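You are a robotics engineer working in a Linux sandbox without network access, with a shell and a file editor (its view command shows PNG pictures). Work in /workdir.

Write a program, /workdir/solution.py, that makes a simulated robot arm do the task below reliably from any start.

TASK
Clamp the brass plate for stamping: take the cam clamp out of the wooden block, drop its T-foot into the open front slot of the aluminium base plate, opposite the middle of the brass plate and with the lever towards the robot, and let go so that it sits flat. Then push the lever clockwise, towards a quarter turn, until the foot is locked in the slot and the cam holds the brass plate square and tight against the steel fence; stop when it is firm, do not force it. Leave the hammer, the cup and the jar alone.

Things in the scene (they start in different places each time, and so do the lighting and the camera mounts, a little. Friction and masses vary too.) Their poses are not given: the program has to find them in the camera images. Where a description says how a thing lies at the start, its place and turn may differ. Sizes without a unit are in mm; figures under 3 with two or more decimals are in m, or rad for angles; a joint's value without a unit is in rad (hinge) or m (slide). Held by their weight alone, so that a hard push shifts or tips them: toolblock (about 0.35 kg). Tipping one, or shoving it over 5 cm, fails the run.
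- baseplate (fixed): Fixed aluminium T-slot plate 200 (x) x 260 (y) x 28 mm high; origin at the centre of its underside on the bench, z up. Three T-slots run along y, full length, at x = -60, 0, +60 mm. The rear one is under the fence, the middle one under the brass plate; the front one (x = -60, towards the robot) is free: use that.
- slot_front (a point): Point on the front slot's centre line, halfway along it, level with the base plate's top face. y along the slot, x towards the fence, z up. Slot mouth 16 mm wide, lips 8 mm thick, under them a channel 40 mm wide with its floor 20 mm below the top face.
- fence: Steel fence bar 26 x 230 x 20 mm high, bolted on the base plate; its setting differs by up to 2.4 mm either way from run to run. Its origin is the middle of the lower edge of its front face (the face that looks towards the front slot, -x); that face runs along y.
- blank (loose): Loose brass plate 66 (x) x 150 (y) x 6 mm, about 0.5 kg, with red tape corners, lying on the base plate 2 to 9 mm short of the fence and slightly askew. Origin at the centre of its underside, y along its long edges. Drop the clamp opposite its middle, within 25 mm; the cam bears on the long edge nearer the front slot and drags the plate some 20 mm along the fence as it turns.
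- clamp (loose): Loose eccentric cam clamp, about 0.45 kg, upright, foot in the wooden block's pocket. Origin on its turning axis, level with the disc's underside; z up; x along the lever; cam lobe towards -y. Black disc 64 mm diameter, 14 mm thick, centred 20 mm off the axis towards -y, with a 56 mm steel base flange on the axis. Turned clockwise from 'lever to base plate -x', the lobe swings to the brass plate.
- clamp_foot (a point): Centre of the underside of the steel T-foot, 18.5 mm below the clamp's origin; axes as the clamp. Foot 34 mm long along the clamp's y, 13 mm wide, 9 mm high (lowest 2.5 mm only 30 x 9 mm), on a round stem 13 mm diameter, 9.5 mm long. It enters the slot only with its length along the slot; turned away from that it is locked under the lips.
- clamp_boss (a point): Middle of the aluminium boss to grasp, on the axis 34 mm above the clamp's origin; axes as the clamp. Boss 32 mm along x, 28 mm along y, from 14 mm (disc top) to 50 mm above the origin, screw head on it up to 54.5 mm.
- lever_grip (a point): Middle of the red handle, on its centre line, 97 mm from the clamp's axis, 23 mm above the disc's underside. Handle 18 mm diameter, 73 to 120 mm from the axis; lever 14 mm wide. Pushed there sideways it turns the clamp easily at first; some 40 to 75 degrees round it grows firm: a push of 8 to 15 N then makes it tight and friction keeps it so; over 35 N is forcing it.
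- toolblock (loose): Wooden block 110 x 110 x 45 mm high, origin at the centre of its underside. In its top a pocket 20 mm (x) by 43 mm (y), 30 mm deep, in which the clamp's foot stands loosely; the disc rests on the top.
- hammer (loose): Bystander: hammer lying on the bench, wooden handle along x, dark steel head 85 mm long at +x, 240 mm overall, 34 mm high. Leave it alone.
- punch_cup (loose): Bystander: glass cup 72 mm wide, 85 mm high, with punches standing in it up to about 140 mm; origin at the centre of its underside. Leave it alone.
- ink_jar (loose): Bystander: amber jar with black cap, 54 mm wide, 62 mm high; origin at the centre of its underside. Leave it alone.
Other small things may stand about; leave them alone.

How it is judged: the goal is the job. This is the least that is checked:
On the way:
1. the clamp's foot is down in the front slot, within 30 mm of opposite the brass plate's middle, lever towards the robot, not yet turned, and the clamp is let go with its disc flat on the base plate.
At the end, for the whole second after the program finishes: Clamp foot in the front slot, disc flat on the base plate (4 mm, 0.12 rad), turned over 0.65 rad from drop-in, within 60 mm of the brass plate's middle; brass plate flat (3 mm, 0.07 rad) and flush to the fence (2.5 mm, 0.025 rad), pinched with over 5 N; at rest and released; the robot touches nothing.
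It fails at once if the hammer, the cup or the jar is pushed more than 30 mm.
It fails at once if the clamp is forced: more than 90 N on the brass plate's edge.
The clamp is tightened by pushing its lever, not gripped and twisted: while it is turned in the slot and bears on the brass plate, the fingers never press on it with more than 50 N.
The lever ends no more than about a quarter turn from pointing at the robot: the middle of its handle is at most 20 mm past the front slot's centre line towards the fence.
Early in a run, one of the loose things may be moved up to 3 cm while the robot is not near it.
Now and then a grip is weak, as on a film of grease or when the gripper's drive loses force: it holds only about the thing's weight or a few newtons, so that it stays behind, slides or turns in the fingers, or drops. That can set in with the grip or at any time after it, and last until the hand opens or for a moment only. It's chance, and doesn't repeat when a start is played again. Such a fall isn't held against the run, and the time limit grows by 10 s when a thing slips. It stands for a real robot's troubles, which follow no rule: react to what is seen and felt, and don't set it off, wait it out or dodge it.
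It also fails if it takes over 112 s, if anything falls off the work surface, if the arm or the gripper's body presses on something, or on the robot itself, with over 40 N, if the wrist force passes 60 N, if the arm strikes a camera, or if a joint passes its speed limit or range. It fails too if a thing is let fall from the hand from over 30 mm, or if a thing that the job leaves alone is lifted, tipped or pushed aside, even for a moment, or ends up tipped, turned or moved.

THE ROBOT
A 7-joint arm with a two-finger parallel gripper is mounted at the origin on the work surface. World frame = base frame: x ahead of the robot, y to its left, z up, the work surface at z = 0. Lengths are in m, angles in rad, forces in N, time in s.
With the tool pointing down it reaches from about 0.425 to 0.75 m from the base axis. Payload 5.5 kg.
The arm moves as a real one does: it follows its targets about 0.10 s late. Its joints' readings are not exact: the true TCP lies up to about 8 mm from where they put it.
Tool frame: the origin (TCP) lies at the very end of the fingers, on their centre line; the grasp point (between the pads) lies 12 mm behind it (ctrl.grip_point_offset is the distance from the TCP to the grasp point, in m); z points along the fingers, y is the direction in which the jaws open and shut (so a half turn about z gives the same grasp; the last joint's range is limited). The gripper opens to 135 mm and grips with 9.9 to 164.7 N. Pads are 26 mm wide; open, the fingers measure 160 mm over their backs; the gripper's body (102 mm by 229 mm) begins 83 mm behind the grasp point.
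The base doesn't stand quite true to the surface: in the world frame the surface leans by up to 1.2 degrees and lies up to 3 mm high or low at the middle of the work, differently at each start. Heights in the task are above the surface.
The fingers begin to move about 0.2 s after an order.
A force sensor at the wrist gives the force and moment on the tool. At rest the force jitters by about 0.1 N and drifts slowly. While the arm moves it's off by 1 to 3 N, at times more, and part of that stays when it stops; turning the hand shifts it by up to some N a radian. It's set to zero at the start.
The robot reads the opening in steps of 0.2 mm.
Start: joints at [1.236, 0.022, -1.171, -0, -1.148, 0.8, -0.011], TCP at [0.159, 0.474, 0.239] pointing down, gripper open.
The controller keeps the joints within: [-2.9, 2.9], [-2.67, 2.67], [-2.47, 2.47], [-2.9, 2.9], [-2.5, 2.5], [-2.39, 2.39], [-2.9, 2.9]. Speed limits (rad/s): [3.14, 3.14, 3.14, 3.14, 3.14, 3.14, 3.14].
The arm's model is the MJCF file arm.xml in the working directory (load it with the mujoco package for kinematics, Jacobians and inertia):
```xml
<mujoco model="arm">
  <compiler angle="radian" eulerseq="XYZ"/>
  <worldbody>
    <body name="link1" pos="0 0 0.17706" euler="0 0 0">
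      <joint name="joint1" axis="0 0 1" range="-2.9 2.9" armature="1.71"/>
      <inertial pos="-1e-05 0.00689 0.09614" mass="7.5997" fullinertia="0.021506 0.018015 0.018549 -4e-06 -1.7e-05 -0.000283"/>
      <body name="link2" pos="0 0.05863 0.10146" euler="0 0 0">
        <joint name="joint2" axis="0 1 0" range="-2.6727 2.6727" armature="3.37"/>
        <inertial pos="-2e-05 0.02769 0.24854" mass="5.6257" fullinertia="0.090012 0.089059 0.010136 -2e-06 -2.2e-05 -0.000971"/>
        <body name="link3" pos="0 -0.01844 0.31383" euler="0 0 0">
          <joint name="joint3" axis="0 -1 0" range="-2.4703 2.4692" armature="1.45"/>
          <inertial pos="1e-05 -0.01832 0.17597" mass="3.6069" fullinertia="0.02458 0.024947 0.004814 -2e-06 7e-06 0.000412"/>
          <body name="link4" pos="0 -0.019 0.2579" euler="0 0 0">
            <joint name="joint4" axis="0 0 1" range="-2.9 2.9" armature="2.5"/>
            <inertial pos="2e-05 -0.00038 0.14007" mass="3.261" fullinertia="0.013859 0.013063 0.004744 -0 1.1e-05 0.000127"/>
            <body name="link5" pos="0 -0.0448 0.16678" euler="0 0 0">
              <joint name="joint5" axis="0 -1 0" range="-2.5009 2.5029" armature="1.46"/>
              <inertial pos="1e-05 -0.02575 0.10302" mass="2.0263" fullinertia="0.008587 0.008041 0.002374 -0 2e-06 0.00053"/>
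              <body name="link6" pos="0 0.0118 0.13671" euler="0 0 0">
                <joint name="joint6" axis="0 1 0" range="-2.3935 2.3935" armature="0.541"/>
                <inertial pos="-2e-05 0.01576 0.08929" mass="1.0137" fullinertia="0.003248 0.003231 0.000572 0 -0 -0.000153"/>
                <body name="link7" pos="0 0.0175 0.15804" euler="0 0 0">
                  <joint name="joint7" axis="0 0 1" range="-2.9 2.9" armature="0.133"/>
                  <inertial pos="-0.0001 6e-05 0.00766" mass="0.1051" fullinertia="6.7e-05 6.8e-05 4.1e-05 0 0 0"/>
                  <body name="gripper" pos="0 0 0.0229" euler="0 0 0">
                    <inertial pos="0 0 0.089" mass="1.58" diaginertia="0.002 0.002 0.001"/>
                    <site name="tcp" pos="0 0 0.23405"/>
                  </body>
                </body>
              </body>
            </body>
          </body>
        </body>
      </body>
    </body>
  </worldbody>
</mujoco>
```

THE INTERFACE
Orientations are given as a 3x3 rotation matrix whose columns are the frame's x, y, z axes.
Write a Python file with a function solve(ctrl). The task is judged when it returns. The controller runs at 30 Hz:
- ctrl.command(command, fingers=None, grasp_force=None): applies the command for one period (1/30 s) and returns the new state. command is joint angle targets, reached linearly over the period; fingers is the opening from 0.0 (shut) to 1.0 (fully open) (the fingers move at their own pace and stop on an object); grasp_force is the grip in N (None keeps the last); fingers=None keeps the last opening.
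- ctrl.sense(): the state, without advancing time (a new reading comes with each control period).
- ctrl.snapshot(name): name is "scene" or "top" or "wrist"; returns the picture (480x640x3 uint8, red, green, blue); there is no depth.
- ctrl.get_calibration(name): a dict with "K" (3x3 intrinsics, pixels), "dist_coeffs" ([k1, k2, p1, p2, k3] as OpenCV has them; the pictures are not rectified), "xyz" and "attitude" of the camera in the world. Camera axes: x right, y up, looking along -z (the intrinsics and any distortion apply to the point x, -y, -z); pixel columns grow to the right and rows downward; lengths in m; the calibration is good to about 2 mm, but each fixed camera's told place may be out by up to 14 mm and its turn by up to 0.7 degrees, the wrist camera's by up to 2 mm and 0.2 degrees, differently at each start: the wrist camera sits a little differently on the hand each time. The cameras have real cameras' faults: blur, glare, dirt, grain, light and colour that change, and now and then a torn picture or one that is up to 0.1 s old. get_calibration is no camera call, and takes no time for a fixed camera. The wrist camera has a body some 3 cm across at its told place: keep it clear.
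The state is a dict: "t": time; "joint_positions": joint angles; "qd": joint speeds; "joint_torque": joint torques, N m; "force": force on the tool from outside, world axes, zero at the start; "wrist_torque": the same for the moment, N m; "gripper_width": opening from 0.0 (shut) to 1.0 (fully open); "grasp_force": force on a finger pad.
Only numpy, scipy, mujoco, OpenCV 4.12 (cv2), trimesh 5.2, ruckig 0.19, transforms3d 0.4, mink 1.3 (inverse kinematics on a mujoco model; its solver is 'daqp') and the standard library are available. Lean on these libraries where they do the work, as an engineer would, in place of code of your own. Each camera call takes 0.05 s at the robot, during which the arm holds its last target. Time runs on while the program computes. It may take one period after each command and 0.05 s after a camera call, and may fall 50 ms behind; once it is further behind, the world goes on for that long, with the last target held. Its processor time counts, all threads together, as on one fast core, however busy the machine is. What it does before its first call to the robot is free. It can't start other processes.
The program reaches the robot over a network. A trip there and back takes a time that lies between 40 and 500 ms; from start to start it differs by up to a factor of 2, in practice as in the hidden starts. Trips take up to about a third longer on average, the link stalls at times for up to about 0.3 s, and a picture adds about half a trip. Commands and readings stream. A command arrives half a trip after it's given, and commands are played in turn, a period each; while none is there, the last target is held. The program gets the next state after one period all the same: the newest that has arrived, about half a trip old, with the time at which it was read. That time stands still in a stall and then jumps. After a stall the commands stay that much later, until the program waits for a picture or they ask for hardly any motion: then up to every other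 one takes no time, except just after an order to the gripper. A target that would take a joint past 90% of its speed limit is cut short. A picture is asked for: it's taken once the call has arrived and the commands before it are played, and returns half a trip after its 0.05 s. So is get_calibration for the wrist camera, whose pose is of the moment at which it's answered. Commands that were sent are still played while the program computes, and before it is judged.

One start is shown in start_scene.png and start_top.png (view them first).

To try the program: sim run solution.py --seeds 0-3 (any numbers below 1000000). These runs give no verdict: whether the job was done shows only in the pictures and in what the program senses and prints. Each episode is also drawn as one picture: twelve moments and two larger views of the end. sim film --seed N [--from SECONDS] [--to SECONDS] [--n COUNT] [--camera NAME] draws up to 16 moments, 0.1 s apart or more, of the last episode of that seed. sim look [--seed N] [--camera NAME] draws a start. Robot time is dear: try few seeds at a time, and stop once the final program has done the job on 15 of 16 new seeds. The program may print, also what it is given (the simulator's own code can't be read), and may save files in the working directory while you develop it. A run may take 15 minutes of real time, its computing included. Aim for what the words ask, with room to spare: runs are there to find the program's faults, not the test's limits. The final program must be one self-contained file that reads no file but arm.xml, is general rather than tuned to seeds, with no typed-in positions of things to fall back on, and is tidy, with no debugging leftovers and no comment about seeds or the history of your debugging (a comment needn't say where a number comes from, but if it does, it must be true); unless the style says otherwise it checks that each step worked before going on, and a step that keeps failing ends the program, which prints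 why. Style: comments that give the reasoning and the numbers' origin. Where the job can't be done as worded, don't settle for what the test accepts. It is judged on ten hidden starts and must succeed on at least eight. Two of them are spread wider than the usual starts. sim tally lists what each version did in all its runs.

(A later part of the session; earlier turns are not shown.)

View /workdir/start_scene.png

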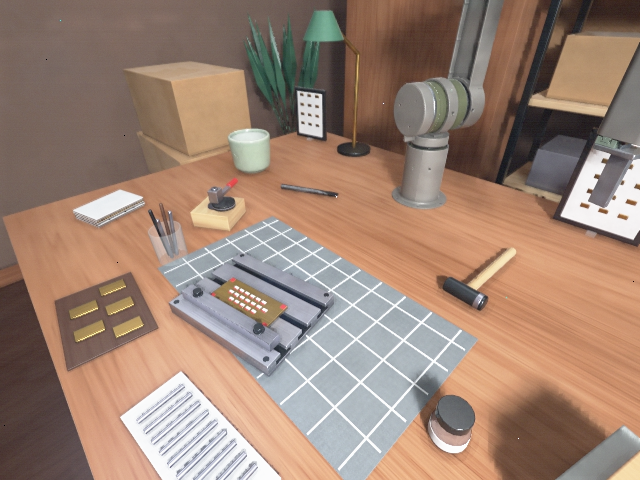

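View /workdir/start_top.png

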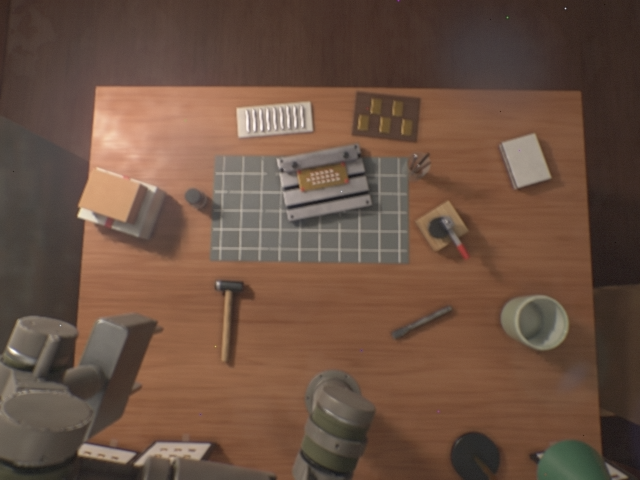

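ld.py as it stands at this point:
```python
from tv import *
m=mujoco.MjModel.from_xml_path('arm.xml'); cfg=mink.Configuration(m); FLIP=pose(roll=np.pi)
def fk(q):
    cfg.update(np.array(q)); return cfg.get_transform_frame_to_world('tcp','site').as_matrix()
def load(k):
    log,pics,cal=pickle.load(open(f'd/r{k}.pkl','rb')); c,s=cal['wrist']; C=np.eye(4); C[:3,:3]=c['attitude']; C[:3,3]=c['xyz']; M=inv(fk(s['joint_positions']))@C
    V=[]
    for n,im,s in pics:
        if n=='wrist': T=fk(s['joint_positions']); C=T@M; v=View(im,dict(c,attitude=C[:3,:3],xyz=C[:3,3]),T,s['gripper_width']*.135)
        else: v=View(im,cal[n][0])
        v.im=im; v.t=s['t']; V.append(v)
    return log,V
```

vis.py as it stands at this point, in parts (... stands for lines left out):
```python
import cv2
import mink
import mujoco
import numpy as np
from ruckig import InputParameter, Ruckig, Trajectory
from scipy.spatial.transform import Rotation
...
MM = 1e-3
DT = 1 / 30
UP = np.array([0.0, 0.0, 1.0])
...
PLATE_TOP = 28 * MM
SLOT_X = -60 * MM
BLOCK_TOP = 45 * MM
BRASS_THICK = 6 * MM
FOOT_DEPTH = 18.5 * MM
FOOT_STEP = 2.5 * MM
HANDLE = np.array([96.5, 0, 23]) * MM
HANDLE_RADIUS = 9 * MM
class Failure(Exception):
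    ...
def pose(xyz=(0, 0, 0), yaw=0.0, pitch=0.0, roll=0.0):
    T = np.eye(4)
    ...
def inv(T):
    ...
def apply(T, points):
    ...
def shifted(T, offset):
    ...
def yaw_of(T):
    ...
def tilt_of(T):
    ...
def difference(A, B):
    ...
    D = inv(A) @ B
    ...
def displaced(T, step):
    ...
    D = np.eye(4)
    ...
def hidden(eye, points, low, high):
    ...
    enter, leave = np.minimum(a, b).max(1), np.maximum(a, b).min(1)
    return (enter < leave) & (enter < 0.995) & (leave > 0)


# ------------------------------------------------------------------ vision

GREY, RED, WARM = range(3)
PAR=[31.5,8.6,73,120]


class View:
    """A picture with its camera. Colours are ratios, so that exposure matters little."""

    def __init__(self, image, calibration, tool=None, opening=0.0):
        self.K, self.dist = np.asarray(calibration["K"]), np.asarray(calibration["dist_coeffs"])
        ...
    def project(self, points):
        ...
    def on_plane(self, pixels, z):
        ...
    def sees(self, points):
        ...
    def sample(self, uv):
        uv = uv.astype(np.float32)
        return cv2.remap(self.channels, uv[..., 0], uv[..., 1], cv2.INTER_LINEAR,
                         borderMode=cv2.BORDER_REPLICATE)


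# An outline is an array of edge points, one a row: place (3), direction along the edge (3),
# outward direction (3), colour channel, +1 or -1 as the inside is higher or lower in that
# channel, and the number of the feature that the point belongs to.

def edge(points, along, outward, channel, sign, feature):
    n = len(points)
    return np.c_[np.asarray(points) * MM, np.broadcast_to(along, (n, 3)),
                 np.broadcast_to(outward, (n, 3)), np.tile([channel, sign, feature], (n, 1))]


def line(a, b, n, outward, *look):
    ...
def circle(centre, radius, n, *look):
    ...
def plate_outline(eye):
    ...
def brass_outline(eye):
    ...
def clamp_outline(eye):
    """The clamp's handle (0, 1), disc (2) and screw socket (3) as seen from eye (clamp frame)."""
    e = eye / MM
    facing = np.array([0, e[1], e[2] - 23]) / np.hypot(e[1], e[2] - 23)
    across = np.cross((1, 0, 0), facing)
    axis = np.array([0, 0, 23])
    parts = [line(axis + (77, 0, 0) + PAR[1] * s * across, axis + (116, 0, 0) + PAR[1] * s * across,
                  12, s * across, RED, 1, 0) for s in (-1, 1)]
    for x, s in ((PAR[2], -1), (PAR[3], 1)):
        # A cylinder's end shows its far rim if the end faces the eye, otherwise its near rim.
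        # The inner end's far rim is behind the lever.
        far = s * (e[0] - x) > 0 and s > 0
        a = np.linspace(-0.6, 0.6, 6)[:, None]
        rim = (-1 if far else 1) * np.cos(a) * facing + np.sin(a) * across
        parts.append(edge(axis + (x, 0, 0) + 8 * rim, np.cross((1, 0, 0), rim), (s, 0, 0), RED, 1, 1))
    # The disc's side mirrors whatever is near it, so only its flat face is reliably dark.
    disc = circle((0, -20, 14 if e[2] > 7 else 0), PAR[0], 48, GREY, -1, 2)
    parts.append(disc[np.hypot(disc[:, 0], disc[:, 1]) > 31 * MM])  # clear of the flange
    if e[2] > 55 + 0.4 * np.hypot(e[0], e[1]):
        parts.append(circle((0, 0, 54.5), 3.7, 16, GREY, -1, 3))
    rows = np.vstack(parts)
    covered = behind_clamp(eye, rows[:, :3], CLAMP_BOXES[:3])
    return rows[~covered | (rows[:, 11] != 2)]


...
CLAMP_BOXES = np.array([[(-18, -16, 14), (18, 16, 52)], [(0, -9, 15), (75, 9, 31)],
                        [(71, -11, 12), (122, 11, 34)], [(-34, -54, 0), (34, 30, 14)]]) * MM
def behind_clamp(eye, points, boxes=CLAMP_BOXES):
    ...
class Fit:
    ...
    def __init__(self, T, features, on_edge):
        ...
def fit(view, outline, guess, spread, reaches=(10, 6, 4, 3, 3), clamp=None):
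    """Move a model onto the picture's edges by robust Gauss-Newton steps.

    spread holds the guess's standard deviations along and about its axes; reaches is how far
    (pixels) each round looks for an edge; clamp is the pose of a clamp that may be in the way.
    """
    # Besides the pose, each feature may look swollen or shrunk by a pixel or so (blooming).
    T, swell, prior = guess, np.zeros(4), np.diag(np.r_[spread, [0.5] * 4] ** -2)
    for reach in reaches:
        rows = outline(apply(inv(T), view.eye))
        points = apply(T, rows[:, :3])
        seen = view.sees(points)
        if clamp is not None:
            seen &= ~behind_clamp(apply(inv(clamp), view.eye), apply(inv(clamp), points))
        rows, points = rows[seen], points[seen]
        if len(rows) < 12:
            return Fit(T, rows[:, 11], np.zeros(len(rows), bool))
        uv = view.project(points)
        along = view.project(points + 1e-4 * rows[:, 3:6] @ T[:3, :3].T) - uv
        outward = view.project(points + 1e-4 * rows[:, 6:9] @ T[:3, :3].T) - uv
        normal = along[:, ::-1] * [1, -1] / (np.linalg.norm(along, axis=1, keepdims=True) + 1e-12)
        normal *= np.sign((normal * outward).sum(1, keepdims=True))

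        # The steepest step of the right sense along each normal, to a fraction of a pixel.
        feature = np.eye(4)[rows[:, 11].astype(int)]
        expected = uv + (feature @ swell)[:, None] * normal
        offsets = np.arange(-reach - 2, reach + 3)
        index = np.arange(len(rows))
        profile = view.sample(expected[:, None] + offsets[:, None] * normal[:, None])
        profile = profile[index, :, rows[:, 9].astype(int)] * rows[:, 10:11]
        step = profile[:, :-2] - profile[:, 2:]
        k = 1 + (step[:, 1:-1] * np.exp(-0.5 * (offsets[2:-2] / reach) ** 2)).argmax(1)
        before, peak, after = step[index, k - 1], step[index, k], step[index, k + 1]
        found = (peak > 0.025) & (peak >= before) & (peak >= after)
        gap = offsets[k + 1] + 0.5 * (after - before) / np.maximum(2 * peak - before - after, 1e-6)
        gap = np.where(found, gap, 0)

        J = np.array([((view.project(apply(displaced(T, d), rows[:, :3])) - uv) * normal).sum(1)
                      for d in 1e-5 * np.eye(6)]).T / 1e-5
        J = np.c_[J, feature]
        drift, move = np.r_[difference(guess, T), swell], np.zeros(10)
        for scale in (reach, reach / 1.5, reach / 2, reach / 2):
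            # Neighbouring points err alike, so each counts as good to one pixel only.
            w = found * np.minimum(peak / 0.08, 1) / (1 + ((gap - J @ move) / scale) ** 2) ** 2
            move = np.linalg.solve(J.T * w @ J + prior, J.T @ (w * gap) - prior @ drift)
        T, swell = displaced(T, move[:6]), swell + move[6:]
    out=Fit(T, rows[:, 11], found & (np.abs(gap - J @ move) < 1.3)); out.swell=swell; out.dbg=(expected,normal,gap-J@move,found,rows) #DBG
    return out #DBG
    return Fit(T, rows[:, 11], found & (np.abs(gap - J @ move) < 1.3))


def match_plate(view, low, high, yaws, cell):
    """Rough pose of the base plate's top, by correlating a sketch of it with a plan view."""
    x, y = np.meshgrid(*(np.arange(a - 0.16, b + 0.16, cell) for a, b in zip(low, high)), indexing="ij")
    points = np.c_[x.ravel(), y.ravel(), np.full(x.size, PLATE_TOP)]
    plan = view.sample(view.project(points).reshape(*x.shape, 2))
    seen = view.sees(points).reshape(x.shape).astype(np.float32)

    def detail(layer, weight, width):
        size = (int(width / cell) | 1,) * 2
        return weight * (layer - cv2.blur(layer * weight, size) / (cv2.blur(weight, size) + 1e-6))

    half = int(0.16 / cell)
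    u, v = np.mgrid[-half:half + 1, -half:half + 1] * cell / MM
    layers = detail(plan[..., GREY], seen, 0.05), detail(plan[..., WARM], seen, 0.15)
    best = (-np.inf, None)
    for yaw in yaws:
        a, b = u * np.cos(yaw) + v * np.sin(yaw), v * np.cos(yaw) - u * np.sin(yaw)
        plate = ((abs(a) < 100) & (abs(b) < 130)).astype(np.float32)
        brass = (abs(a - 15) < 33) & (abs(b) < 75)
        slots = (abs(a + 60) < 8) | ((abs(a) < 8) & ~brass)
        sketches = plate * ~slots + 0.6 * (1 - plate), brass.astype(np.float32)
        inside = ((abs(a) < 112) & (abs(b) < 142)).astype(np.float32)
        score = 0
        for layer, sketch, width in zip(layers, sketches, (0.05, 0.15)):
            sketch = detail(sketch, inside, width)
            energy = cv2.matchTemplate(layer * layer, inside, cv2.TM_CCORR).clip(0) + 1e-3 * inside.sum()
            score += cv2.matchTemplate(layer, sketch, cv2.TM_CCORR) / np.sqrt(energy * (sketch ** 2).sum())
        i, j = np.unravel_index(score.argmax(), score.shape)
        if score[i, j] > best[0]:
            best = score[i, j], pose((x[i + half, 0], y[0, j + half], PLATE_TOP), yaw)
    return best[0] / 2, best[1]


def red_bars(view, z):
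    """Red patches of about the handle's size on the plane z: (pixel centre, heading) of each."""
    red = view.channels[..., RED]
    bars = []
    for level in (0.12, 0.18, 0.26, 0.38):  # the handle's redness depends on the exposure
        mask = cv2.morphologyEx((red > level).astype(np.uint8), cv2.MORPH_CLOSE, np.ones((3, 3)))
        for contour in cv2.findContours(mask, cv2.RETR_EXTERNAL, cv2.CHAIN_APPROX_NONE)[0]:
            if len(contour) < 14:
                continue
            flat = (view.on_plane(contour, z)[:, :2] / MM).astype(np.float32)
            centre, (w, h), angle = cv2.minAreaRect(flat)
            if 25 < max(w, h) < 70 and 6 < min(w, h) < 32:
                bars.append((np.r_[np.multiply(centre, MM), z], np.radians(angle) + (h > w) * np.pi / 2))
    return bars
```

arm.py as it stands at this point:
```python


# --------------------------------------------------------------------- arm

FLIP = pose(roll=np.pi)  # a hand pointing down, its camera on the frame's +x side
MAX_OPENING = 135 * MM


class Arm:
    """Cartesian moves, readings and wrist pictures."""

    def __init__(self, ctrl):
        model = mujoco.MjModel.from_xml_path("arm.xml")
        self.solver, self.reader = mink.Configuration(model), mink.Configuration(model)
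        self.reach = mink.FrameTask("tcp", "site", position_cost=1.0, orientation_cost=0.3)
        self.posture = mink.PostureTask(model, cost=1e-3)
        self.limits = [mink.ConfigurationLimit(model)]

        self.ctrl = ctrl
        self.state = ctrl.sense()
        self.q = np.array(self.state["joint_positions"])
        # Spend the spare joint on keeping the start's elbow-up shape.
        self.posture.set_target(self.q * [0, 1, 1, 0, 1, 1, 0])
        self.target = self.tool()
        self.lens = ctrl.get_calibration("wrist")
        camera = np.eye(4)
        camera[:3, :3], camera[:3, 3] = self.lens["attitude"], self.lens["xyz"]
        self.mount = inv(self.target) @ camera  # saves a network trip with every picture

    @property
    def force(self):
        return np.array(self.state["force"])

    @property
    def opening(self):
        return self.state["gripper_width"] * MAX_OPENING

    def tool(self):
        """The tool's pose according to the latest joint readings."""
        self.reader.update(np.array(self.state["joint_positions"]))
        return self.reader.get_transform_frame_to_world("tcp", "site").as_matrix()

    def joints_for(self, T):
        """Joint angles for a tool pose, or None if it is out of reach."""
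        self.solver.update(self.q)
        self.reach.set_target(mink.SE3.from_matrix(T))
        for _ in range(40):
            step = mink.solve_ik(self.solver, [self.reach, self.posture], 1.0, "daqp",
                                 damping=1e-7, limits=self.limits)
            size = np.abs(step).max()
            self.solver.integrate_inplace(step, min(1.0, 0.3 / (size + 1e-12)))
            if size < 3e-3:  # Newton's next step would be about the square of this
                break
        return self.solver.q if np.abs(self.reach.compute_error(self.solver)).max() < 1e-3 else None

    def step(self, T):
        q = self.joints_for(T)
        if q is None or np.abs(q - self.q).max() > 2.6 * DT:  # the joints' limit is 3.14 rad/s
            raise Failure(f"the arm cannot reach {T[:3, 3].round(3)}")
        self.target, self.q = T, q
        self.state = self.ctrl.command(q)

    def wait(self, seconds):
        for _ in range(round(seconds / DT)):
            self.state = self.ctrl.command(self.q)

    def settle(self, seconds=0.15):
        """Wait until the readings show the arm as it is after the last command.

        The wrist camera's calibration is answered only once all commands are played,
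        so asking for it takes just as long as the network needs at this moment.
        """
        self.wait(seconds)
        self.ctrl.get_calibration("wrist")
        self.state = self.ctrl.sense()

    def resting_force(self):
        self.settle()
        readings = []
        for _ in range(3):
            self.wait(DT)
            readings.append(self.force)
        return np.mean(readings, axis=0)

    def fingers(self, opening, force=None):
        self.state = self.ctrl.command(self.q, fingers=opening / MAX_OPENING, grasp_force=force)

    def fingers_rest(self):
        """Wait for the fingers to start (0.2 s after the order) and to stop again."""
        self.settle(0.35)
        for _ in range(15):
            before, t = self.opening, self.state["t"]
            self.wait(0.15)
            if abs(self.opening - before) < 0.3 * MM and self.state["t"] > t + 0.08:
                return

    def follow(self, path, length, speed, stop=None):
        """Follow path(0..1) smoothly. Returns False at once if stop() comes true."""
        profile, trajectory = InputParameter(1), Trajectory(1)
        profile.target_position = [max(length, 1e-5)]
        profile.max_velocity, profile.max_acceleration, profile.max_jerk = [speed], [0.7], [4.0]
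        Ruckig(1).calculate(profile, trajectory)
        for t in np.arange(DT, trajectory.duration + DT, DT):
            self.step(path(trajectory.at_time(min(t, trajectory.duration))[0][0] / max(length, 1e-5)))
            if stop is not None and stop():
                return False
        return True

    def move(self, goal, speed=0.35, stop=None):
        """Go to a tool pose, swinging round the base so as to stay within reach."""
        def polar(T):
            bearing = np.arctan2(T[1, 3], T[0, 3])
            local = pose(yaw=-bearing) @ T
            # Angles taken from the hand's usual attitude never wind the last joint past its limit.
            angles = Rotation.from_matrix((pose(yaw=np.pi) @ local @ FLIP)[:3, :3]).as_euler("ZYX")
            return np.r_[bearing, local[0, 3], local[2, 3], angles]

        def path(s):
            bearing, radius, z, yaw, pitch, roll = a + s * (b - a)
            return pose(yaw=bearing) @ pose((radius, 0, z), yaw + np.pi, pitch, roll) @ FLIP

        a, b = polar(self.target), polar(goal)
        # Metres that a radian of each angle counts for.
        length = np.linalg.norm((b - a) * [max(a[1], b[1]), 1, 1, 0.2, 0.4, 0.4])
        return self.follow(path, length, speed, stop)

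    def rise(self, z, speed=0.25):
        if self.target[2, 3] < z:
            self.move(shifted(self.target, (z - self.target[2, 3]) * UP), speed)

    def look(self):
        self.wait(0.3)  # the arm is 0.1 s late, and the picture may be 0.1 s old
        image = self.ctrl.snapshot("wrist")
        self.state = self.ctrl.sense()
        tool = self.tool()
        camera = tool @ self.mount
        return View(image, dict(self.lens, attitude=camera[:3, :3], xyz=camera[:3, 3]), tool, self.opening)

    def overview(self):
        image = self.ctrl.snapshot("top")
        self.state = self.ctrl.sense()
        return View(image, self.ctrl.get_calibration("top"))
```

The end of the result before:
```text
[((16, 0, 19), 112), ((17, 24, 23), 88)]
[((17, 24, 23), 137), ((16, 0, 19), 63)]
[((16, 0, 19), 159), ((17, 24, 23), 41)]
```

```bash
cd /workdir; python - <<'E'
s=open('vis.py').read()
s=s.replace("PAR[0]","31.5").replace("PAR[1]","8.6").replace("PAR[2]","73.3").replace("PAR[3]","119.7").replace("\nPAR=[31.5,8.6,73,120]","")
s=s.replace('''as seen from eye (clamp frame)."""''','''as seen from eye (clamp frame).

    Rounded corners make them look about 0.4 mm smaller than described; the socket was measured
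    in pictures.
    """''')
s=s.replace("""    parts.append(disc[np.hypot""","""    # Where that side is in view, its lower rim may be taken for the upper one: trust it little.
    disc[((eye - disc[:, :3]) * disc[:, 6:9]).sum(1) > 0.1 * abs(eye[2]), 12] = 0.05
    parts.append(disc[np.hypot""")
s=s.replace("np.tile([channel, sign, feature], (n, 1))","np.tile([channel, sign, feature, 1], (n, 1))")
s=s.replace("# channel, and the number of the feature that the point belongs to.","# channel, the number of the feature that the point belongs to, and its weight.")
s=s.replace("w = found * np.minimum","w = found * rows[:, 12] * np.minimum")
s=s[:s.index("def red_bars")]+'''def red_bars(view, z):
    """Red patches of about the handle's size on the plane z: the middle and direction of each."""
    red = view.channels[..., RED]
    red = red - cv2.blur(red, (81, 81))  # the wooden bench is reddish too
    bars = []
    for level in (0.3, 0.2, 0.13, 0.08, 0.05):  # the handle's redness depends on exposure and glare
        mask = cv2.morphologyEx((red > level).astype(np.uint8), cv2.MORPH_CLOSE, np.ones((5, 5)))
        for contour in cv2.findContours(mask, cv2.RETR_LIST, cv2.CHAIN_APPROX_NONE)[0]:
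            if len(contour) < 14:
                continue
            flat = (view.on_plane(contour, z)[:, :2] / MM).astype(np.float32)
            centre, (w, h), angle = cv2.minAreaRect(flat)
            middle = np.r_[np.multiply(centre, MM), z]
            bar = 30 < max(w, h) < 66 and 9 < min(w, h) < 0.65 * max(w, h)
            if (bar and cv2.contourArea(flat) > 0.6 * w * h and view.sees(middle[None])[0]
                    and all(np.linalg.norm(middle - other) > 5 * MM for other, _ in bars)):
                bars.append((middle, pose(yaw=np.radians(angle) + (h > w) * np.pi / 2)[:3, 0]))
    return bars[:5]


def clamp_guesses(view, heights, pitches=(0.0,), rolls=(0.0,), turns=(-0.04, 0, 0.04)):
    """Clamp poses that put the handle on a red bar, for the given handle heights and tilts.

    The best come first: those with a dark disc and a dark screw socket where they should be.
    """
    bars = red_bars(view, np.mean(heights))
    if not bars:
        return []
    bar, sense, z, pitch, roll, turn = (a.ravel() for a in np.meshgrid(
        np.arange(len(bars)), (-1, 1), heights, pitches, rolls, turns))
    middle, direction = (np.array(part)[bar] for part in zip(*bars))

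    def slide(points, height):  # along the sight line
        return view.eye + (points - view.eye) * ((height - view.eye[2]) / (points[:, 2] - view.eye[2]))[:, None]

    handle = slide(middle, z)
    lever = slide(middle + 0.02 * sense[:, None] * direction, z - 0.02 * np.sin(pitch)) - handle
    yaw = np.arctan2(lever[:, 1], lever[:, 0]) + turn
    poses = np.tile(np.eye(4), (len(z), 1, 1))
    poses[:, :3, :3] = Rotation.from_euler("ZYX", np.c_[yaw, pitch, roll]).as_matrix()
    poses[:, :3, 3] = handle - poses[:, :3, :3] @ HANDLE

    def grey(centre, radius, n, part=slice(None)):
        points = circle(centre, radius, n, 0, 0, 0)[part, :3]
        uv = view.project((points @ poses[:, :3, :3].transpose(0, 2, 1) + poses[:, None, :3, 3]).reshape(-1, 3))
        u, v = uv.round().astype(int).clip(0, [639, 479]).T
        return view.channels[v, u, GREY].reshape(len(z), -1) + 0.05

    def darker(inside, outside):
        return ((outside - inside) / (outside + inside)).clip(-0.25, 0.25).mean(1)

    lobe = slice(8, 16)  # the half of the disc that the boss leaves free
    score = darker(grey((0, -20, 14), 27, 16, lobe), grey((0, -20, 14), 37, 16, lobe))
    score += darker(grey((0, 0, 54.5), 1.5, 6), grey((0, 0, 54.5), 7, 6))
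    return poses[np.argsort(-score)]


def is_clamp(found):
    """Handle, disc and socket together rule out a false match; glare may spoil some of each."""
    return found.share[:2].mean() > 0.4 and found.share[2] > 0.25 and found.share[3] > 0.45


def tilted_clamp(view, low, high):
    """The clamp in any foot-down attitude with its handle between two heights, or None."""
    guesses = clamp_guesses(view, np.arange(low, high, 7 * MM), np.radians(np.arange(-18, 55, 6)),
                            np.radians(np.arange(-30, 43, 6)))
    fits = [fit(view, clamp_outline, T, (0.01, 0.01, 0.01, 0.1, 0.1, 0.1), (7, 5, 4, 3, 3))
            for T in guesses[:60:3]]
    return max(filter(is_clamp, fits), key=lambda f: f.score, default=None)
'''
open('vis.py','w').write(s)

s=open('arm.py').read()
s=s.replace('''    def rise(self''','''    def creep(self, path, length, speed, felt, lead=3 * MM):
        """Advance along path(0..1) until felt() comes true; returns how far it got.

        News of a contact comes half a second late or more. The target is therefore never more
        than lead ahead of the latest reading, which bounds the force whatever the network does.
        """
        s, stuck = 0.0, 0.0
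        while not felt() and stuck < 1.5:
            if s < 1 and np.linalg.norm(self.target[:3, 3] - self.tool()[:3, 3]) < lead:
                s, stuck = min(1.0, s + speed * DT / length), 0.0
                self.step(path(s))
            elif s < 1:
                self.wait(DT)
                stuck += DT
            else:
                self.settle()
                break
        return s

    def feel_along(self, offset, limit):
        """Creep by offset until the hand is resisted with limit N; says whether it was."""
        start, zero, length = self.target, self.resting_force(), np.linalg.norm(offset)

        def felt():
            return (zero - self.force) @ offset / length > limit

        # The arm gives about 1 mm for 11 N, so a lead of 3 mm keeps the force near 35 N at most.
        s = self.creep(lambda s: shifted(start, s * offset), length, 0.008, felt)
        touched = felt() or s < 1
        if touched:  # take the excess load off again
            excess = (self.target - self.tool())[:3, 3] @ offset / length ** 2
            self.move(shifted(self.target, -max(excess, 0) * offset), 0.05)
        return touched

    def rise(self''')
open('arm.py','w').write(s)
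E
cat > job.py <<'E'


# --------------------------------------------------------------------- job

SAFE_HEIGHT = 0.17  # fingertips 30 mm above the punches, the tallest thing near the work
BOSS = pose((0, 0, 34 * MM))
BOSS_WIDTH = 28 * MM
JAWS_OPEN = 66 * MM  # 19 mm to spare on each side of the boss
GRIP = 45.0  # N: ten times the clamp's weight, yet below the 50 N that the task allows at worst
PUSH = 11.0  # N on the handle: the middle of the 8 to 15 N that make the clamp tight
MAX_TURN = np.radians(96)  # the handle may end 20 mm past the slot, which is 102 degrees

# Standard deviations (m, rad) along and about a model's axes, for a first and a repeated look.
LYING_FLAT = (0.01, 0.01, 0.005, 0.006, 0.006, 0.1)
SEEN_BEFORE = (0.003, 0.003, 0.002, 0.005, 0.005, 0.02)
# From above, a drooping lever looks much like a clamp that has slid. Expect little of either.
IN_HAND = (0.002, 0.002, 0.0015, 0.005, 0.012, 0.01)


class Setback(Exception):
    """The clamp did not get into the slot this time. The hand is free to fetch it again."""


def movement(A, B):
    """How far the clamp's foot or handle is from one pose to the other, whichever is more."""
    points = np.array([-FOOT_DEPTH * UP, HANDLE])
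    return np.linalg.norm(apply(A, points) - apply(B, points), axis=1).max()


class Job:
    """Joint readings and camera mounts are each several mm out, but the error hardly changes over
    a short move. So every fine move starts from a wrist picture taken close by."""

    def __init__(self, ctrl):
        self.arm = Arm(ctrl)
        self.grip_offset = ctrl.grip_point_offset
        self.plate = None  # the base plate's top face
        self.brass = None  # the brass plate, in the base plate's frame
        self.held = None  # the clamp, in the tool's frame
        self.flat = True  # whether the clamp was last seen lying flat

    def say(self, text):
        print(f"{self.arm.state['t']:5.1f} s  {text}")

    def seat(self, height=0.0, across=0.0):
        """The clamp's pose opposite the brass plate's middle, lever towards the robot."""
        return self.plate @ pose((SLOT_X + across, self.brass[1, 3], height), np.pi)

    def level_with_bench(self, T):
        """T, tilted as the bench is; the base plate shows how that is."""
        out = self.plate @ pose(yaw=yaw_of(T) - yaw_of(self.plate))
        out[:3, 3] = T[:3, 3]
        return out

    def bench_height(self, point):
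        return point[2] - apply(inv(self.plate), point)[2] - PLATE_TOP

    def view_from(self, T, height=SAFE_HEIGHT):
        """Look down from above T, the camera on its +x side as far as the last joint allows."""
        bearing = np.arctan2(T[1, 3], T[0, 3])
        radius = np.clip(np.hypot(T[0, 3], T[1, 3]), 0.38, 0.74)
        turn = np.clip(yaw_of(pose(yaw=np.pi - bearing) @ T), -2.0, 2.0)
        self.arm.rise(SAFE_HEIGHT)
        self.arm.move(pose(yaw=bearing) @ pose((radius, 0, height), np.pi + turn) @ FLIP)
        return self.arm.look()

    # ---- finding things

    def find_plate(self, overview):
        """Measure the base plate and the brass plate, guided by the top camera."""
        for attempt, (dx, dy, height) in enumerate(((0, 0, 0.17), (30, 30, 0.2), (-20, -30, 0.23))):
            # Search all that the arm can reach, with the front slot on the robot's side.
            rough = match_plate(overview, (0.35, -0.5), (0.85, 0.5), np.radians(np.arange(-60, 61, 4)), 5 * MM)
            # Glare moves with the viewpoint, so each attempt has its own.
            view = self.view_from(rough @ pose(((dx - 20) * MM, dy * MM, 0), np.pi), height)
            rough = match_plate(view, rough[:2, 3] - 0.05, rough[:2, 3] + 0.05,
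                                yaw_of(rough) + np.radians(np.arange(-6, 7, 2)), 3 * MM)
            # Along the slots the match follows the brass plate, which may lie off centre.
            found = max((fit(view, plate_outline, rough @ pose((0, y, 0)), (0.01, 0.01, 0.006, 0.02, 0.02, 0.05))
                         for y in np.arange(-48, 49, 8) * MM), key=lambda f: f.score)
            log('plate',D(found.T),found.share) #DBG
            # Both corner holes give the surest distance; the last attempt settles for one.
            if found.share[0] > 0.6 and found.share[1] > (0.6 if attempt < 2 else 0.35):
                self.plate = found.T
                if self.measure_brass(view):
                    return
            overview = self.arm.overview() if attempt else overview
        raise Failure("cannot find the base plate and the brass plate")

    def measure_brass(self, view, clamp=None):
        # It lies over the middle slot, its near edge within the cam's reach of the front slot.
        found = max((fit(view, brass_outline, self.plate @ pose((13 * MM, y, BRASS_THICK)),
                         (0.01, 0.03, 2e-4, 1e-3, 1e-3, 0.05), (12, 6, 4, 3), clamp)
                     for y in np.arange(-50, 51, 12.5) * MM), key=lambda f: f.score)
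        good = found.share[0] > 0.4 and found.share[1] > 0.3
        log('brass',D(inv(self.plate)@found.T),found.share) #DBG
        if good:
            self.brass = inv(self.plate) @ found.T
        return good

    def measure_plate(self, view, clamp):
        found = fit(view, plate_outline, self.plate, SEEN_BEFORE, (8, 5, 4, 3), clamp)
        good = found.share[0] > 0.5 and found.share[1] > 0.3
        log('plate',D(found.T),found.share) #DBG
        if good:
            self.plate = found.T
        return good

    def see_clamp(self, view):
        """The pose of the clamp where it lies, or None."""
        bench = self.bench_height(view.tool[:3, 3])
        # It lies flat only with its foot in the block's pocket or in a slot.
        fits = [fit(view, clamp_outline, self.level_with_bench(T), LYING_FLAT)
                for top in (BLOCK_TOP, PLATE_TOP)
                for T in clamp_guesses(view, [bench + top + HANDLE[2]])[:4]]
        flat = max(filter(is_clamp, fits), key=lambda f: f.score, default=None)
        tilted = None
        if flat is None or flat.share[2] < 0.6:
            tilted = tilted_clamp(view, bench + 8 * MM, bench + 95 * MM)
        log('flat',flat and (D(flat.T),flat.share),'tilted',tilted and (D(tilted.T),tilted.share)) #DBG
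        # A tilt is believed only if it is too large to be an error of the fit.
        self.flat = flat is not None and (
            tilted is None or tilt_of(tilted.T) < 0.13 or tilted.score < flat.score)
        found = flat if self.flat else tilted
        return found and found.T

    def find_clamp(self, hints):
        """Look for the clamp at the hinted places, then all along the arm's reach."""
        sweep = [pose(yaw=bearing) @ pose((0.58, 0, 0), np.pi) for bearing in (-0.7, -0.25, 0.2, 0.65)]
        for place, height in [(T, SAFE_HEIGHT) for T in hints] + [(T, 0.22) for T in sweep]:
            clamp = self.see_clamp(self.view_from(place, height))
            if clamp is None:  # the picture may have been torn
                clamp = self.see_clamp(self.arm.look())
            if clamp is not None:
                return clamp
        raise Failure("cannot find the clamp")

    def measure_held(self, spread=IN_HAND):
        """Update the clamp's pose in the hand; returns the view, or None if it was not seen."""
        for _ in range(2):
            view = self.arm.look()
            if self.arm.opening < 5 * MM:
                return None
            expected = view.tool @ self.held
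            found = fit(view, clamp_outline, expected, spread)
            log('held',D(FLIP@inv(view.tool)@found.T),found.share,self.arm.state['grasp_force'],self.arm.force) #DBG
            # The fingers hide most of the disc, so handle and socket have to do.
            if found.share[0] > 0.4 and found.share[1] > 0.3 and found.share[3] > 0.45:
                if movement(expected, found.T) < 4 * MM:
                    self.held = inv(view.tool) @ found.T
                    return view
            found = self.slipped_clamp(view)
            if found is not None:
                self.held = inv(view.tool) @ found.T
                return view
        return None

    def slipped_clamp(self, view):
        """Between flat pads the clamp can only slide in their plane and turn about their normal."""
        z = view.tool[2, 3]
        guesses = clamp_guesses(view, np.arange(z - 0.1, z + 0.04, 3 * MM), np.radians(np.arange(-24, 70, 3)))
        fits = []
        for T in guesses[:45:3]:
            local = FLIP @ inv(view.tool) @ T
            x, _, height = local[:3, 3]
            pitch = np.arctan2(-local[2, 0], local[0, 0])
            guess = view.tool @ FLIP @ pose((x, (FLIP @ self.held)[1, 3], height), pitch=pitch)
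            fits.append(fit(view, clamp_outline, guess, (0.01, 0.002, 0.01, 0.005, 0.1, 0.01), (7, 5, 4, 3, 3)))
        found = max((f for f in fits if f.share[:2].mean() > 0.5 and f.share[3] > 0.45),
                    key=lambda f: f.score, default=None)
        log('slipped',found and (D(FLIP@inv(view.tool)@found.T),found.share)) #DBG
        return found

    # ---- moving the clamp

    def grasp_pose(self, clamp, back=0.0):
        """Jaws on the boss's 28 mm sides, camera over the lever, hand pitched 20 degrees at most."""
        pitch = -np.arcsin(clamp[2, 0])
        spare = np.clip(pitch, -0.35, 0.35) - pitch
        return clamp @ BOSS @ pose(pitch=spare) @ pose((0, 0, back - self.grip_offset)) @ FLIP

    def let_go(self):
        self.arm.fingers(JAWS_OPEN)
        self.arm.fingers_rest()
        self.arm.move(self.arm.target @ pose((0, 0, -50 * MM)), 0.12)

    def pick(self, clamp):
        arm = self.arm
        arm.fingers(JAWS_OPEN)
        # Confirm the pose from just above the screw head; the block may have been moved meanwhile.
        for _ in range(3):
            above = self.grasp_pose(clamp, 48 * MM)
            if np.linalg.norm((above - arm.target)[:2, 3]) > 0.04:  # do not cut across anything
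                arm.rise(SAFE_HEIGHT)
                arm.move(shifted(above, (SAFE_HEIGHT - above[2, 3]) * UP))
            arm.move(above, 0.25)
            before, clamp = clamp, self.see_clamp(arm.look())
            if clamp is None:
                clamp = self.find_clamp([before])
            elif movement(before, clamp) < 8 * MM:
                break
        else:
            raise Setback("the clamp's pose would not settle")
        if self.flat:  # the fingertips stop 8 mm above the disc, well beyond the error of the fit
            arm.move(self.grasp_pose(clamp), 0.1)
        else:
            arm.move(self.grasp_pose(clamp, 10 * MM), 0.1)
            if arm.feel_along(10 * MM * arm.target[:3, 2], 5.0):
                arm.move(arm.target @ pose((0, 0, -5 * MM)), 0.05)
        arm.fingers(0.0, GRIP)
        arm.fingers_rest()
        if abs(arm.opening - BOSS_WIDTH) > 2 * MM:
            self.say(f"the jaws shut to {arm.opening / MM:.0f} mm")
            self.let_go()
            raise Setback("missed the boss")
        # Shutting the jaws squares the boss with them; only its pitch stays as it was.
        local = FLIP @ inv(arm.target) @ clamp
        self.held = FLIP @ pose(local[:3, 3], pitch=np.arctan2(-local[2, 0], local[0, 0]))
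        self.measure_held()

        # Try the grip while the foot is still in its pocket, where a slip does no harm.
        gripped, start = self.held, arm.target
        arm.rise(start[2, 3] + 10 * MM, 0.06)
        if (self.measure_held() is None or movement(gripped, self.held) > 4 * MM
                or arm.state["grasp_force"] < GRIP / 2):
            if arm.opening > 5 * MM:
                arm.feel_along(-10 * MM * UP, 5.0)
            self.let_go()
            raise Setback("the grip did not hold the clamp")

    def carry(self):
        """Bring the clamp over the slot. It goes low, so that it falls only a little if it slips."""
        arm = self.arm
        zero = arm.force

        def upset():
            return abs(arm.opening - BOSS_WIDTH) > 3 * MM or np.linalg.norm(arm.force - zero) > 12

        here = arm.target @ self.held
        # The foot passes 15 mm above the block, and so above the hammer and the fence too.
        height = self.bench_height(here[:3, 3]) + BLOCK_TOP + 15 * MM + FOOT_DEPTH
        lifted = shifted(here, max(height - here[2, 3], 0) * UP)
        over_slot = self.seat(BLOCK_TOP - PLATE_TOP + 15 * MM + FOOT_DEPTH)
        if not self.flat:  # a tilted clamp's handle hangs low
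            lifted = shifted(lifted, 15 * MM * UP)
        for goal, speed in ((lifted, 0.1), (self.level_with_bench(lifted), 0.15), (over_slot, 0.2)):
            if not arm.move(goal @ inv(self.held), speed, upset):
                self.give_up_grip("the clamp slipped or struck something on the way")

    def give_up_grip(self, why):
        """Lay the clamp on the bench in front of the base plate, unless it has already fallen."""
        arm = self.arm
        arm.settle()
        if arm.opening > 5 * MM:
            self.say("laying the clamp down for a new grip")
            # It rests on its foot and its handle's tip, pitched by atan(32.5 / 115) = 16 degrees.
            pitch = np.arctan2(-(FLIP @ self.held)[2, 0], (FLIP @ self.held)[0, 0])
            hand = pose(pitch=np.clip(np.radians(16) - pitch, -0.3, 0.3)) @ FLIP
            # The disc then stays 25 mm clear of the base plate.
            spot = self.plate @ pose((-160 * MM, 0, -PLATE_TOP), np.pi)
            corners = apply(hand @ self.held, np.array([(0, 0, -21), (120, 0, 14), (0, -52, 0)]) * MM)
            landing = shifted(spot @ hand, (8 * MM - corners[:, 2].min()) * UP)

            def lost():
                return arm.opening < 5 * MM

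            travel = max(arm.target[2, 3], landing[2, 3] + PLATE_TOP + 5 * MM)
            arm.rise(travel, 0.1)
            if arm.move(shifted(landing, (travel - landing[2, 3]) * UP), 0.2, lost) and arm.move(landing, 0.06, lost):
                # 10 N turns the clamp in the fingers if the handle lands first, so the foot is down too.
                arm.feel_along(-max(landing[2, 3] - spot[2, 3] - 15 * MM, 10 * MM) * UP, 10.0)
                self.let_go()
        raise Setback(why)

    def check_carried(self):
        """Measure the clamp in the hand and the base plate in one picture, so that their errors cancel."""
        before = self.held
        view = self.measure_held()
        if view is None:
            self.give_up_grip("the clamp is not where it was in the hand")
        if not self.measure_plate(view, view.tool @ self.held):
            self.measure_plate(self.arm.look(), view.tool @ self.held)
        slip = movement(before, self.held)
        if slip > 4 * MM:
            self.say(f"the clamp has moved {slip / MM:.0f} mm in the fingers")
        return view, slip > 4 * MM

    def insert(self):
        """Lower the foot into the slot until the disc is down, and let go."""
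        arm = self.arm
        view, _ = self.check_carried()
        self.measure_brass(view, view.tool @ self.held)  # it may have been moved since the first look

        def hover(across=0.0, height=FOOT_DEPTH + 5 * MM):
            goal = self.seat(height, across) @ inv(self.held)
            # The hand makes up for a slip, as long as it can and the pads still have the boss.
            boss = apply(self.held, BOSS[:3, 3])
            if tilt_of(goal @ FLIP) > 0.45 or boss[2] > 5 * MM or arm.joints_for(goal) is None:
                self.give_up_grip("the clamp has slipped too far in the fingers")
            arm.rise(goal[2, 3], 0.06)
            arm.move(goal, 0.1)

        for _ in range(3):
            hover()
            if not self.check_carried()[1]:
                break
        else:
            self.give_up_grip("the clamp keeps slipping")
        # The slot is 3 mm wider than the foot, so tries 2.2 mm apart cannot all miss it.
        for across in np.array([0, 2.2, -2.2, 4.4, -4.4, 6.6, -6.6]) * MM:
            hover(across, FOOT_DEPTH + 4 * MM)
            touched = arm.feel_along(-(FOOT_DEPTH + 10 * MM) * self.plate[:3, 2], 7.0)
            view, _ = self.check_carried()
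            height = (inv(self.plate) @ view.tool @ self.held)[2, 3]
            log('down',touched,D(inv(self.seat())@view.tool@self.held),arm.force) #DBG
            # Caught on a lip, the disc would stop 16 or 18.5 mm high.
            if height < 9 * MM:
                self.let_go()
                return
            self.say(f"the foot is caught on a lip, disc {height / MM:.0f} mm up")
        self.give_up_grip("the foot would not enter the slot")

    def in_slot(self, clamp):
        """Is the clamp lying flat with its stem in the front slot? Limits allow for the fit's error."""
        x, _, z = (inv(self.plate) @ clamp)[:3, 3]
        return self.flat and abs(x - SLOT_X) < 5 * MM and abs(z) < 7 * MM

    def inspect(self, place):
        """Measure the clamp and, if it is on the base plate, that and the brass plate anew."""
        for offset in ((0, 0, 0), (-20 * MM, 30 * MM, 0)):
            view = self.view_from(place @ pose(offset))
            clamp = self.see_clamp(view)
            if clamp is not None:
                near = np.linalg.norm((clamp - self.seat())[:3, 3]) < 0.08
                if not near or (self.measure_plate(view, clamp) and self.measure_brass(view, clamp)):
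                    break
        return clamp

    # ---- tightening

    def tighten(self, clamp):
        """Push the handle round with the back of the shut fingers until it takes PUSH newtons."""
        arm = self.arm
        local = inv(self.plate) @ clamp
        axis = self.plate @ pose((SLOT_X, local[1, 3], 0), np.pi)
        radius = HANDLE[0]

        def pusher(turn, height=14 * MM):
            # A finger is 12.5 mm thick. Its tip reaches 9 mm below the handle's centre line,
            # which is still above the brass plate and the hammer.
            return axis @ pose(yaw=-turn) @ pose((radius, HANDLE_RADIUS + 12.5 * MM, height)) @ FLIP

        def push():
            return (arm.force - zero) @ (arm.target @ FLIP)[:3, 1]

        def swing(to, speed, stop=None):
            start = turn
            arm.follow(lambda s: pusher(start + s * (to - start)), abs(to - start) * radius, speed, stop)
            return -yaw_of(inv(axis) @ arm.target @ FLIP)

        turn = -yaw_of(inv(axis) @ clamp) - 12 * MM / radius  # come down 12 mm beside the handle
        arm.fingers(0.0, GRIP)
        arm.move(pusher(turn, 0.07))
        arm.fingers_rest()
        arm.move(pusher(turn), 0.1)
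        zero = arm.resting_force()
        if turn < 0.5:  # the lever is free for 40 degrees (0.7 rad) or more
            turn = swing(0.5, 0.04, lambda: push() > 7)

        for _ in range(4):
            # Dragging the brass plate takes a newton or two; more than 5 N means it is growing firm.
            start = turn
            turn += (MAX_TURN - start) * arm.creep(
                lambda s: pusher(start + s * (MAX_TURN - start)), (MAX_TURN - start) * radius + 1e-6,
                0.009, lambda: push() > 5, lead=4 * MM)
            # From here on go in steps, reading the force at rest. The lever stiffens at about
            # 1 N a mm; reckoning with 2 N approaches the goal from below.
            while True:
                force = (arm.resting_force() - zero) @ (arm.target @ FLIP)[:3, 1]
                log('push',np.degrees(turn),force,arm.force-zero) #DBG
                if force > PUSH - 0.7 or turn > MAX_TURN - 1e-3:
                    break
                turn = swing(min(turn + np.clip((PUSH - force) / 2, 0.7, 2.5) * MM / radius, MAX_TURN), 0.02)
            # The sensor's zero wanders as the hand turns. What was real goes away on backing off.
            reached, turn = turn, swing(turn - 20 * MM / radius, 0.04)
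            drift = arm.resting_force() - zero
            force -= drift @ (arm.target @ FLIP)[:3, 1]
            self.say(f"pushed the lever with {force:.1f} N")
            if force > 9 or reached > MAX_TURN - 1e-3:
                break
            zero = zero + drift
            turn = swing(reached - 8 * MM / radius, 0.03)
        arm.rise(SAFE_HEIGHT)
        if force < 8:
            raise Failure("the lever did not grow firm")

    # ---- the whole job

    def run(self):
        overview = self.arm.overview()
        self.find_plate(overview)
        guesses = clamp_guesses(overview, [BLOCK_TOP + HANDLE[2]], turns=(-0.12, 0, 0.12))
        clamp = self.find_clamp([T for T in guesses if 0.35 < np.hypot(T[0, 3], T[1, 3]) < 0.8][:1])

        for _ in range(5):
            try:
                self.pick(clamp)
                self.carry()
                self.insert()
            except Setback as why:
                self.say(why)
            hand, last_seen = self.arm.target @ FLIP, clamp
            self.arm.rise(self.arm.target[2, 3] + 30 * MM)
            self.arm.fingers(MAX_OPENING)  # out of the camera's way
            clamp = self.inspect(hand)
            if clamp is None:
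                clamp = self.find_clamp([last_seen])
            offset = inv(self.seat()) @ clamp
            log('offset',D(offset)) #DBG
            if self.in_slot(clamp) and abs(offset[1, 3]) < 22 * MM and abs(yaw_of(offset)) < 0.2:
                break
        else:
            raise Failure("could not seat the clamp in the slot")
        self.say("the clamp is seated and let go")

        self.tighten(clamp)
        self.arm.fingers(MAX_OPENING)
        clamp = self.inspect(self.seat() @ pose((-20 * MM, -20 * MM, 0)))
        if clamp is None:
            raise Failure("the lever grew firm, but the clamp cannot be seen to confirm it")
        offset = inv(self.seat()) @ clamp
        turned, skew = -yaw_of(offset), abs(yaw_of(self.brass))
        self.say(f"lever turned {np.degrees(turned):.0f} degrees, clamp {abs(offset[1, 3]) / MM:.0f} mm from "
                 f"the brass plate's middle, brass plate {np.degrees(skew):.1f} degrees off square")
        log('offset',D(offset)) #DBG
        if not self.in_slot(clamp) or turned < 0.65 or skew > 0.025:
            raise Failure("the lever grew firm, but clamp or brass plate is not as it should be")
        self.say("done")


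def solve(ctrl):
    job = Job(ctrl)
    try:
        job.run()
    except Failure as why:
        job.say(f"giving up: {why}")
        job.arm.wait(0.3)
E
cat >> rec.py <<'E'
def D(T): return f"{(T[:3,3]*1e3).round(1)} {np.degrees(Rotation.from_matrix(T[:3,:3]).as_euler('ZYX')).round(1)}"
def log(*a): print('       ',*a)
E
sed -i 's/    return best\[0\] \/ 2, best\[1\]/    return best[1]/' vis.py
cat > t5.py <<'E'
from ld import *
log,V=load(82615); cal=pickle.load(open('d/r82615.pkl','rb'))[2]['top'][0]
L=[]
for i in list(range(1,7))+list(range(9,29)):
    im=cv2.imread(f'pics/look_{i}.png')[...,::-1].copy(); v=View(im,cal)
    P=match_plate(v,(0.35, -0.5), (0.85, 0.5), np.radians(np.arange(-60, 61, 4)), 5 * MM)
    G=[T for T in clamp_guesses(v,[.068],turns=(-.12,0,.12)) if 0.35 < np.hypot(T[0, 3], T[1, 3]) < 0.8]
    cv2.polylines(im,[v.project(apply(P,np.array([(-100,-130,0),(-100,130,0),(100,130,0),(100,-130,0)])*MM)).astype(int)],True,(0,255,0))
    if G: cv2.polylines(im,[v.project(apply(G[0],np.array([(0,-40,14),(0,0,14),(120,0,23)])*MM)).astype(int)],False,(0,255,255))
    print(len(G),end=' '); L.append(im[120:330,200:520])
mont(L,'m.png',5)
E
python t5.py
```

View /workdir/m.png

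```text
6 11 6 6 3 6 6 12 6 6 6 6 6 6 6 6 6 12 6 7 6 12 6 6 12 6
```

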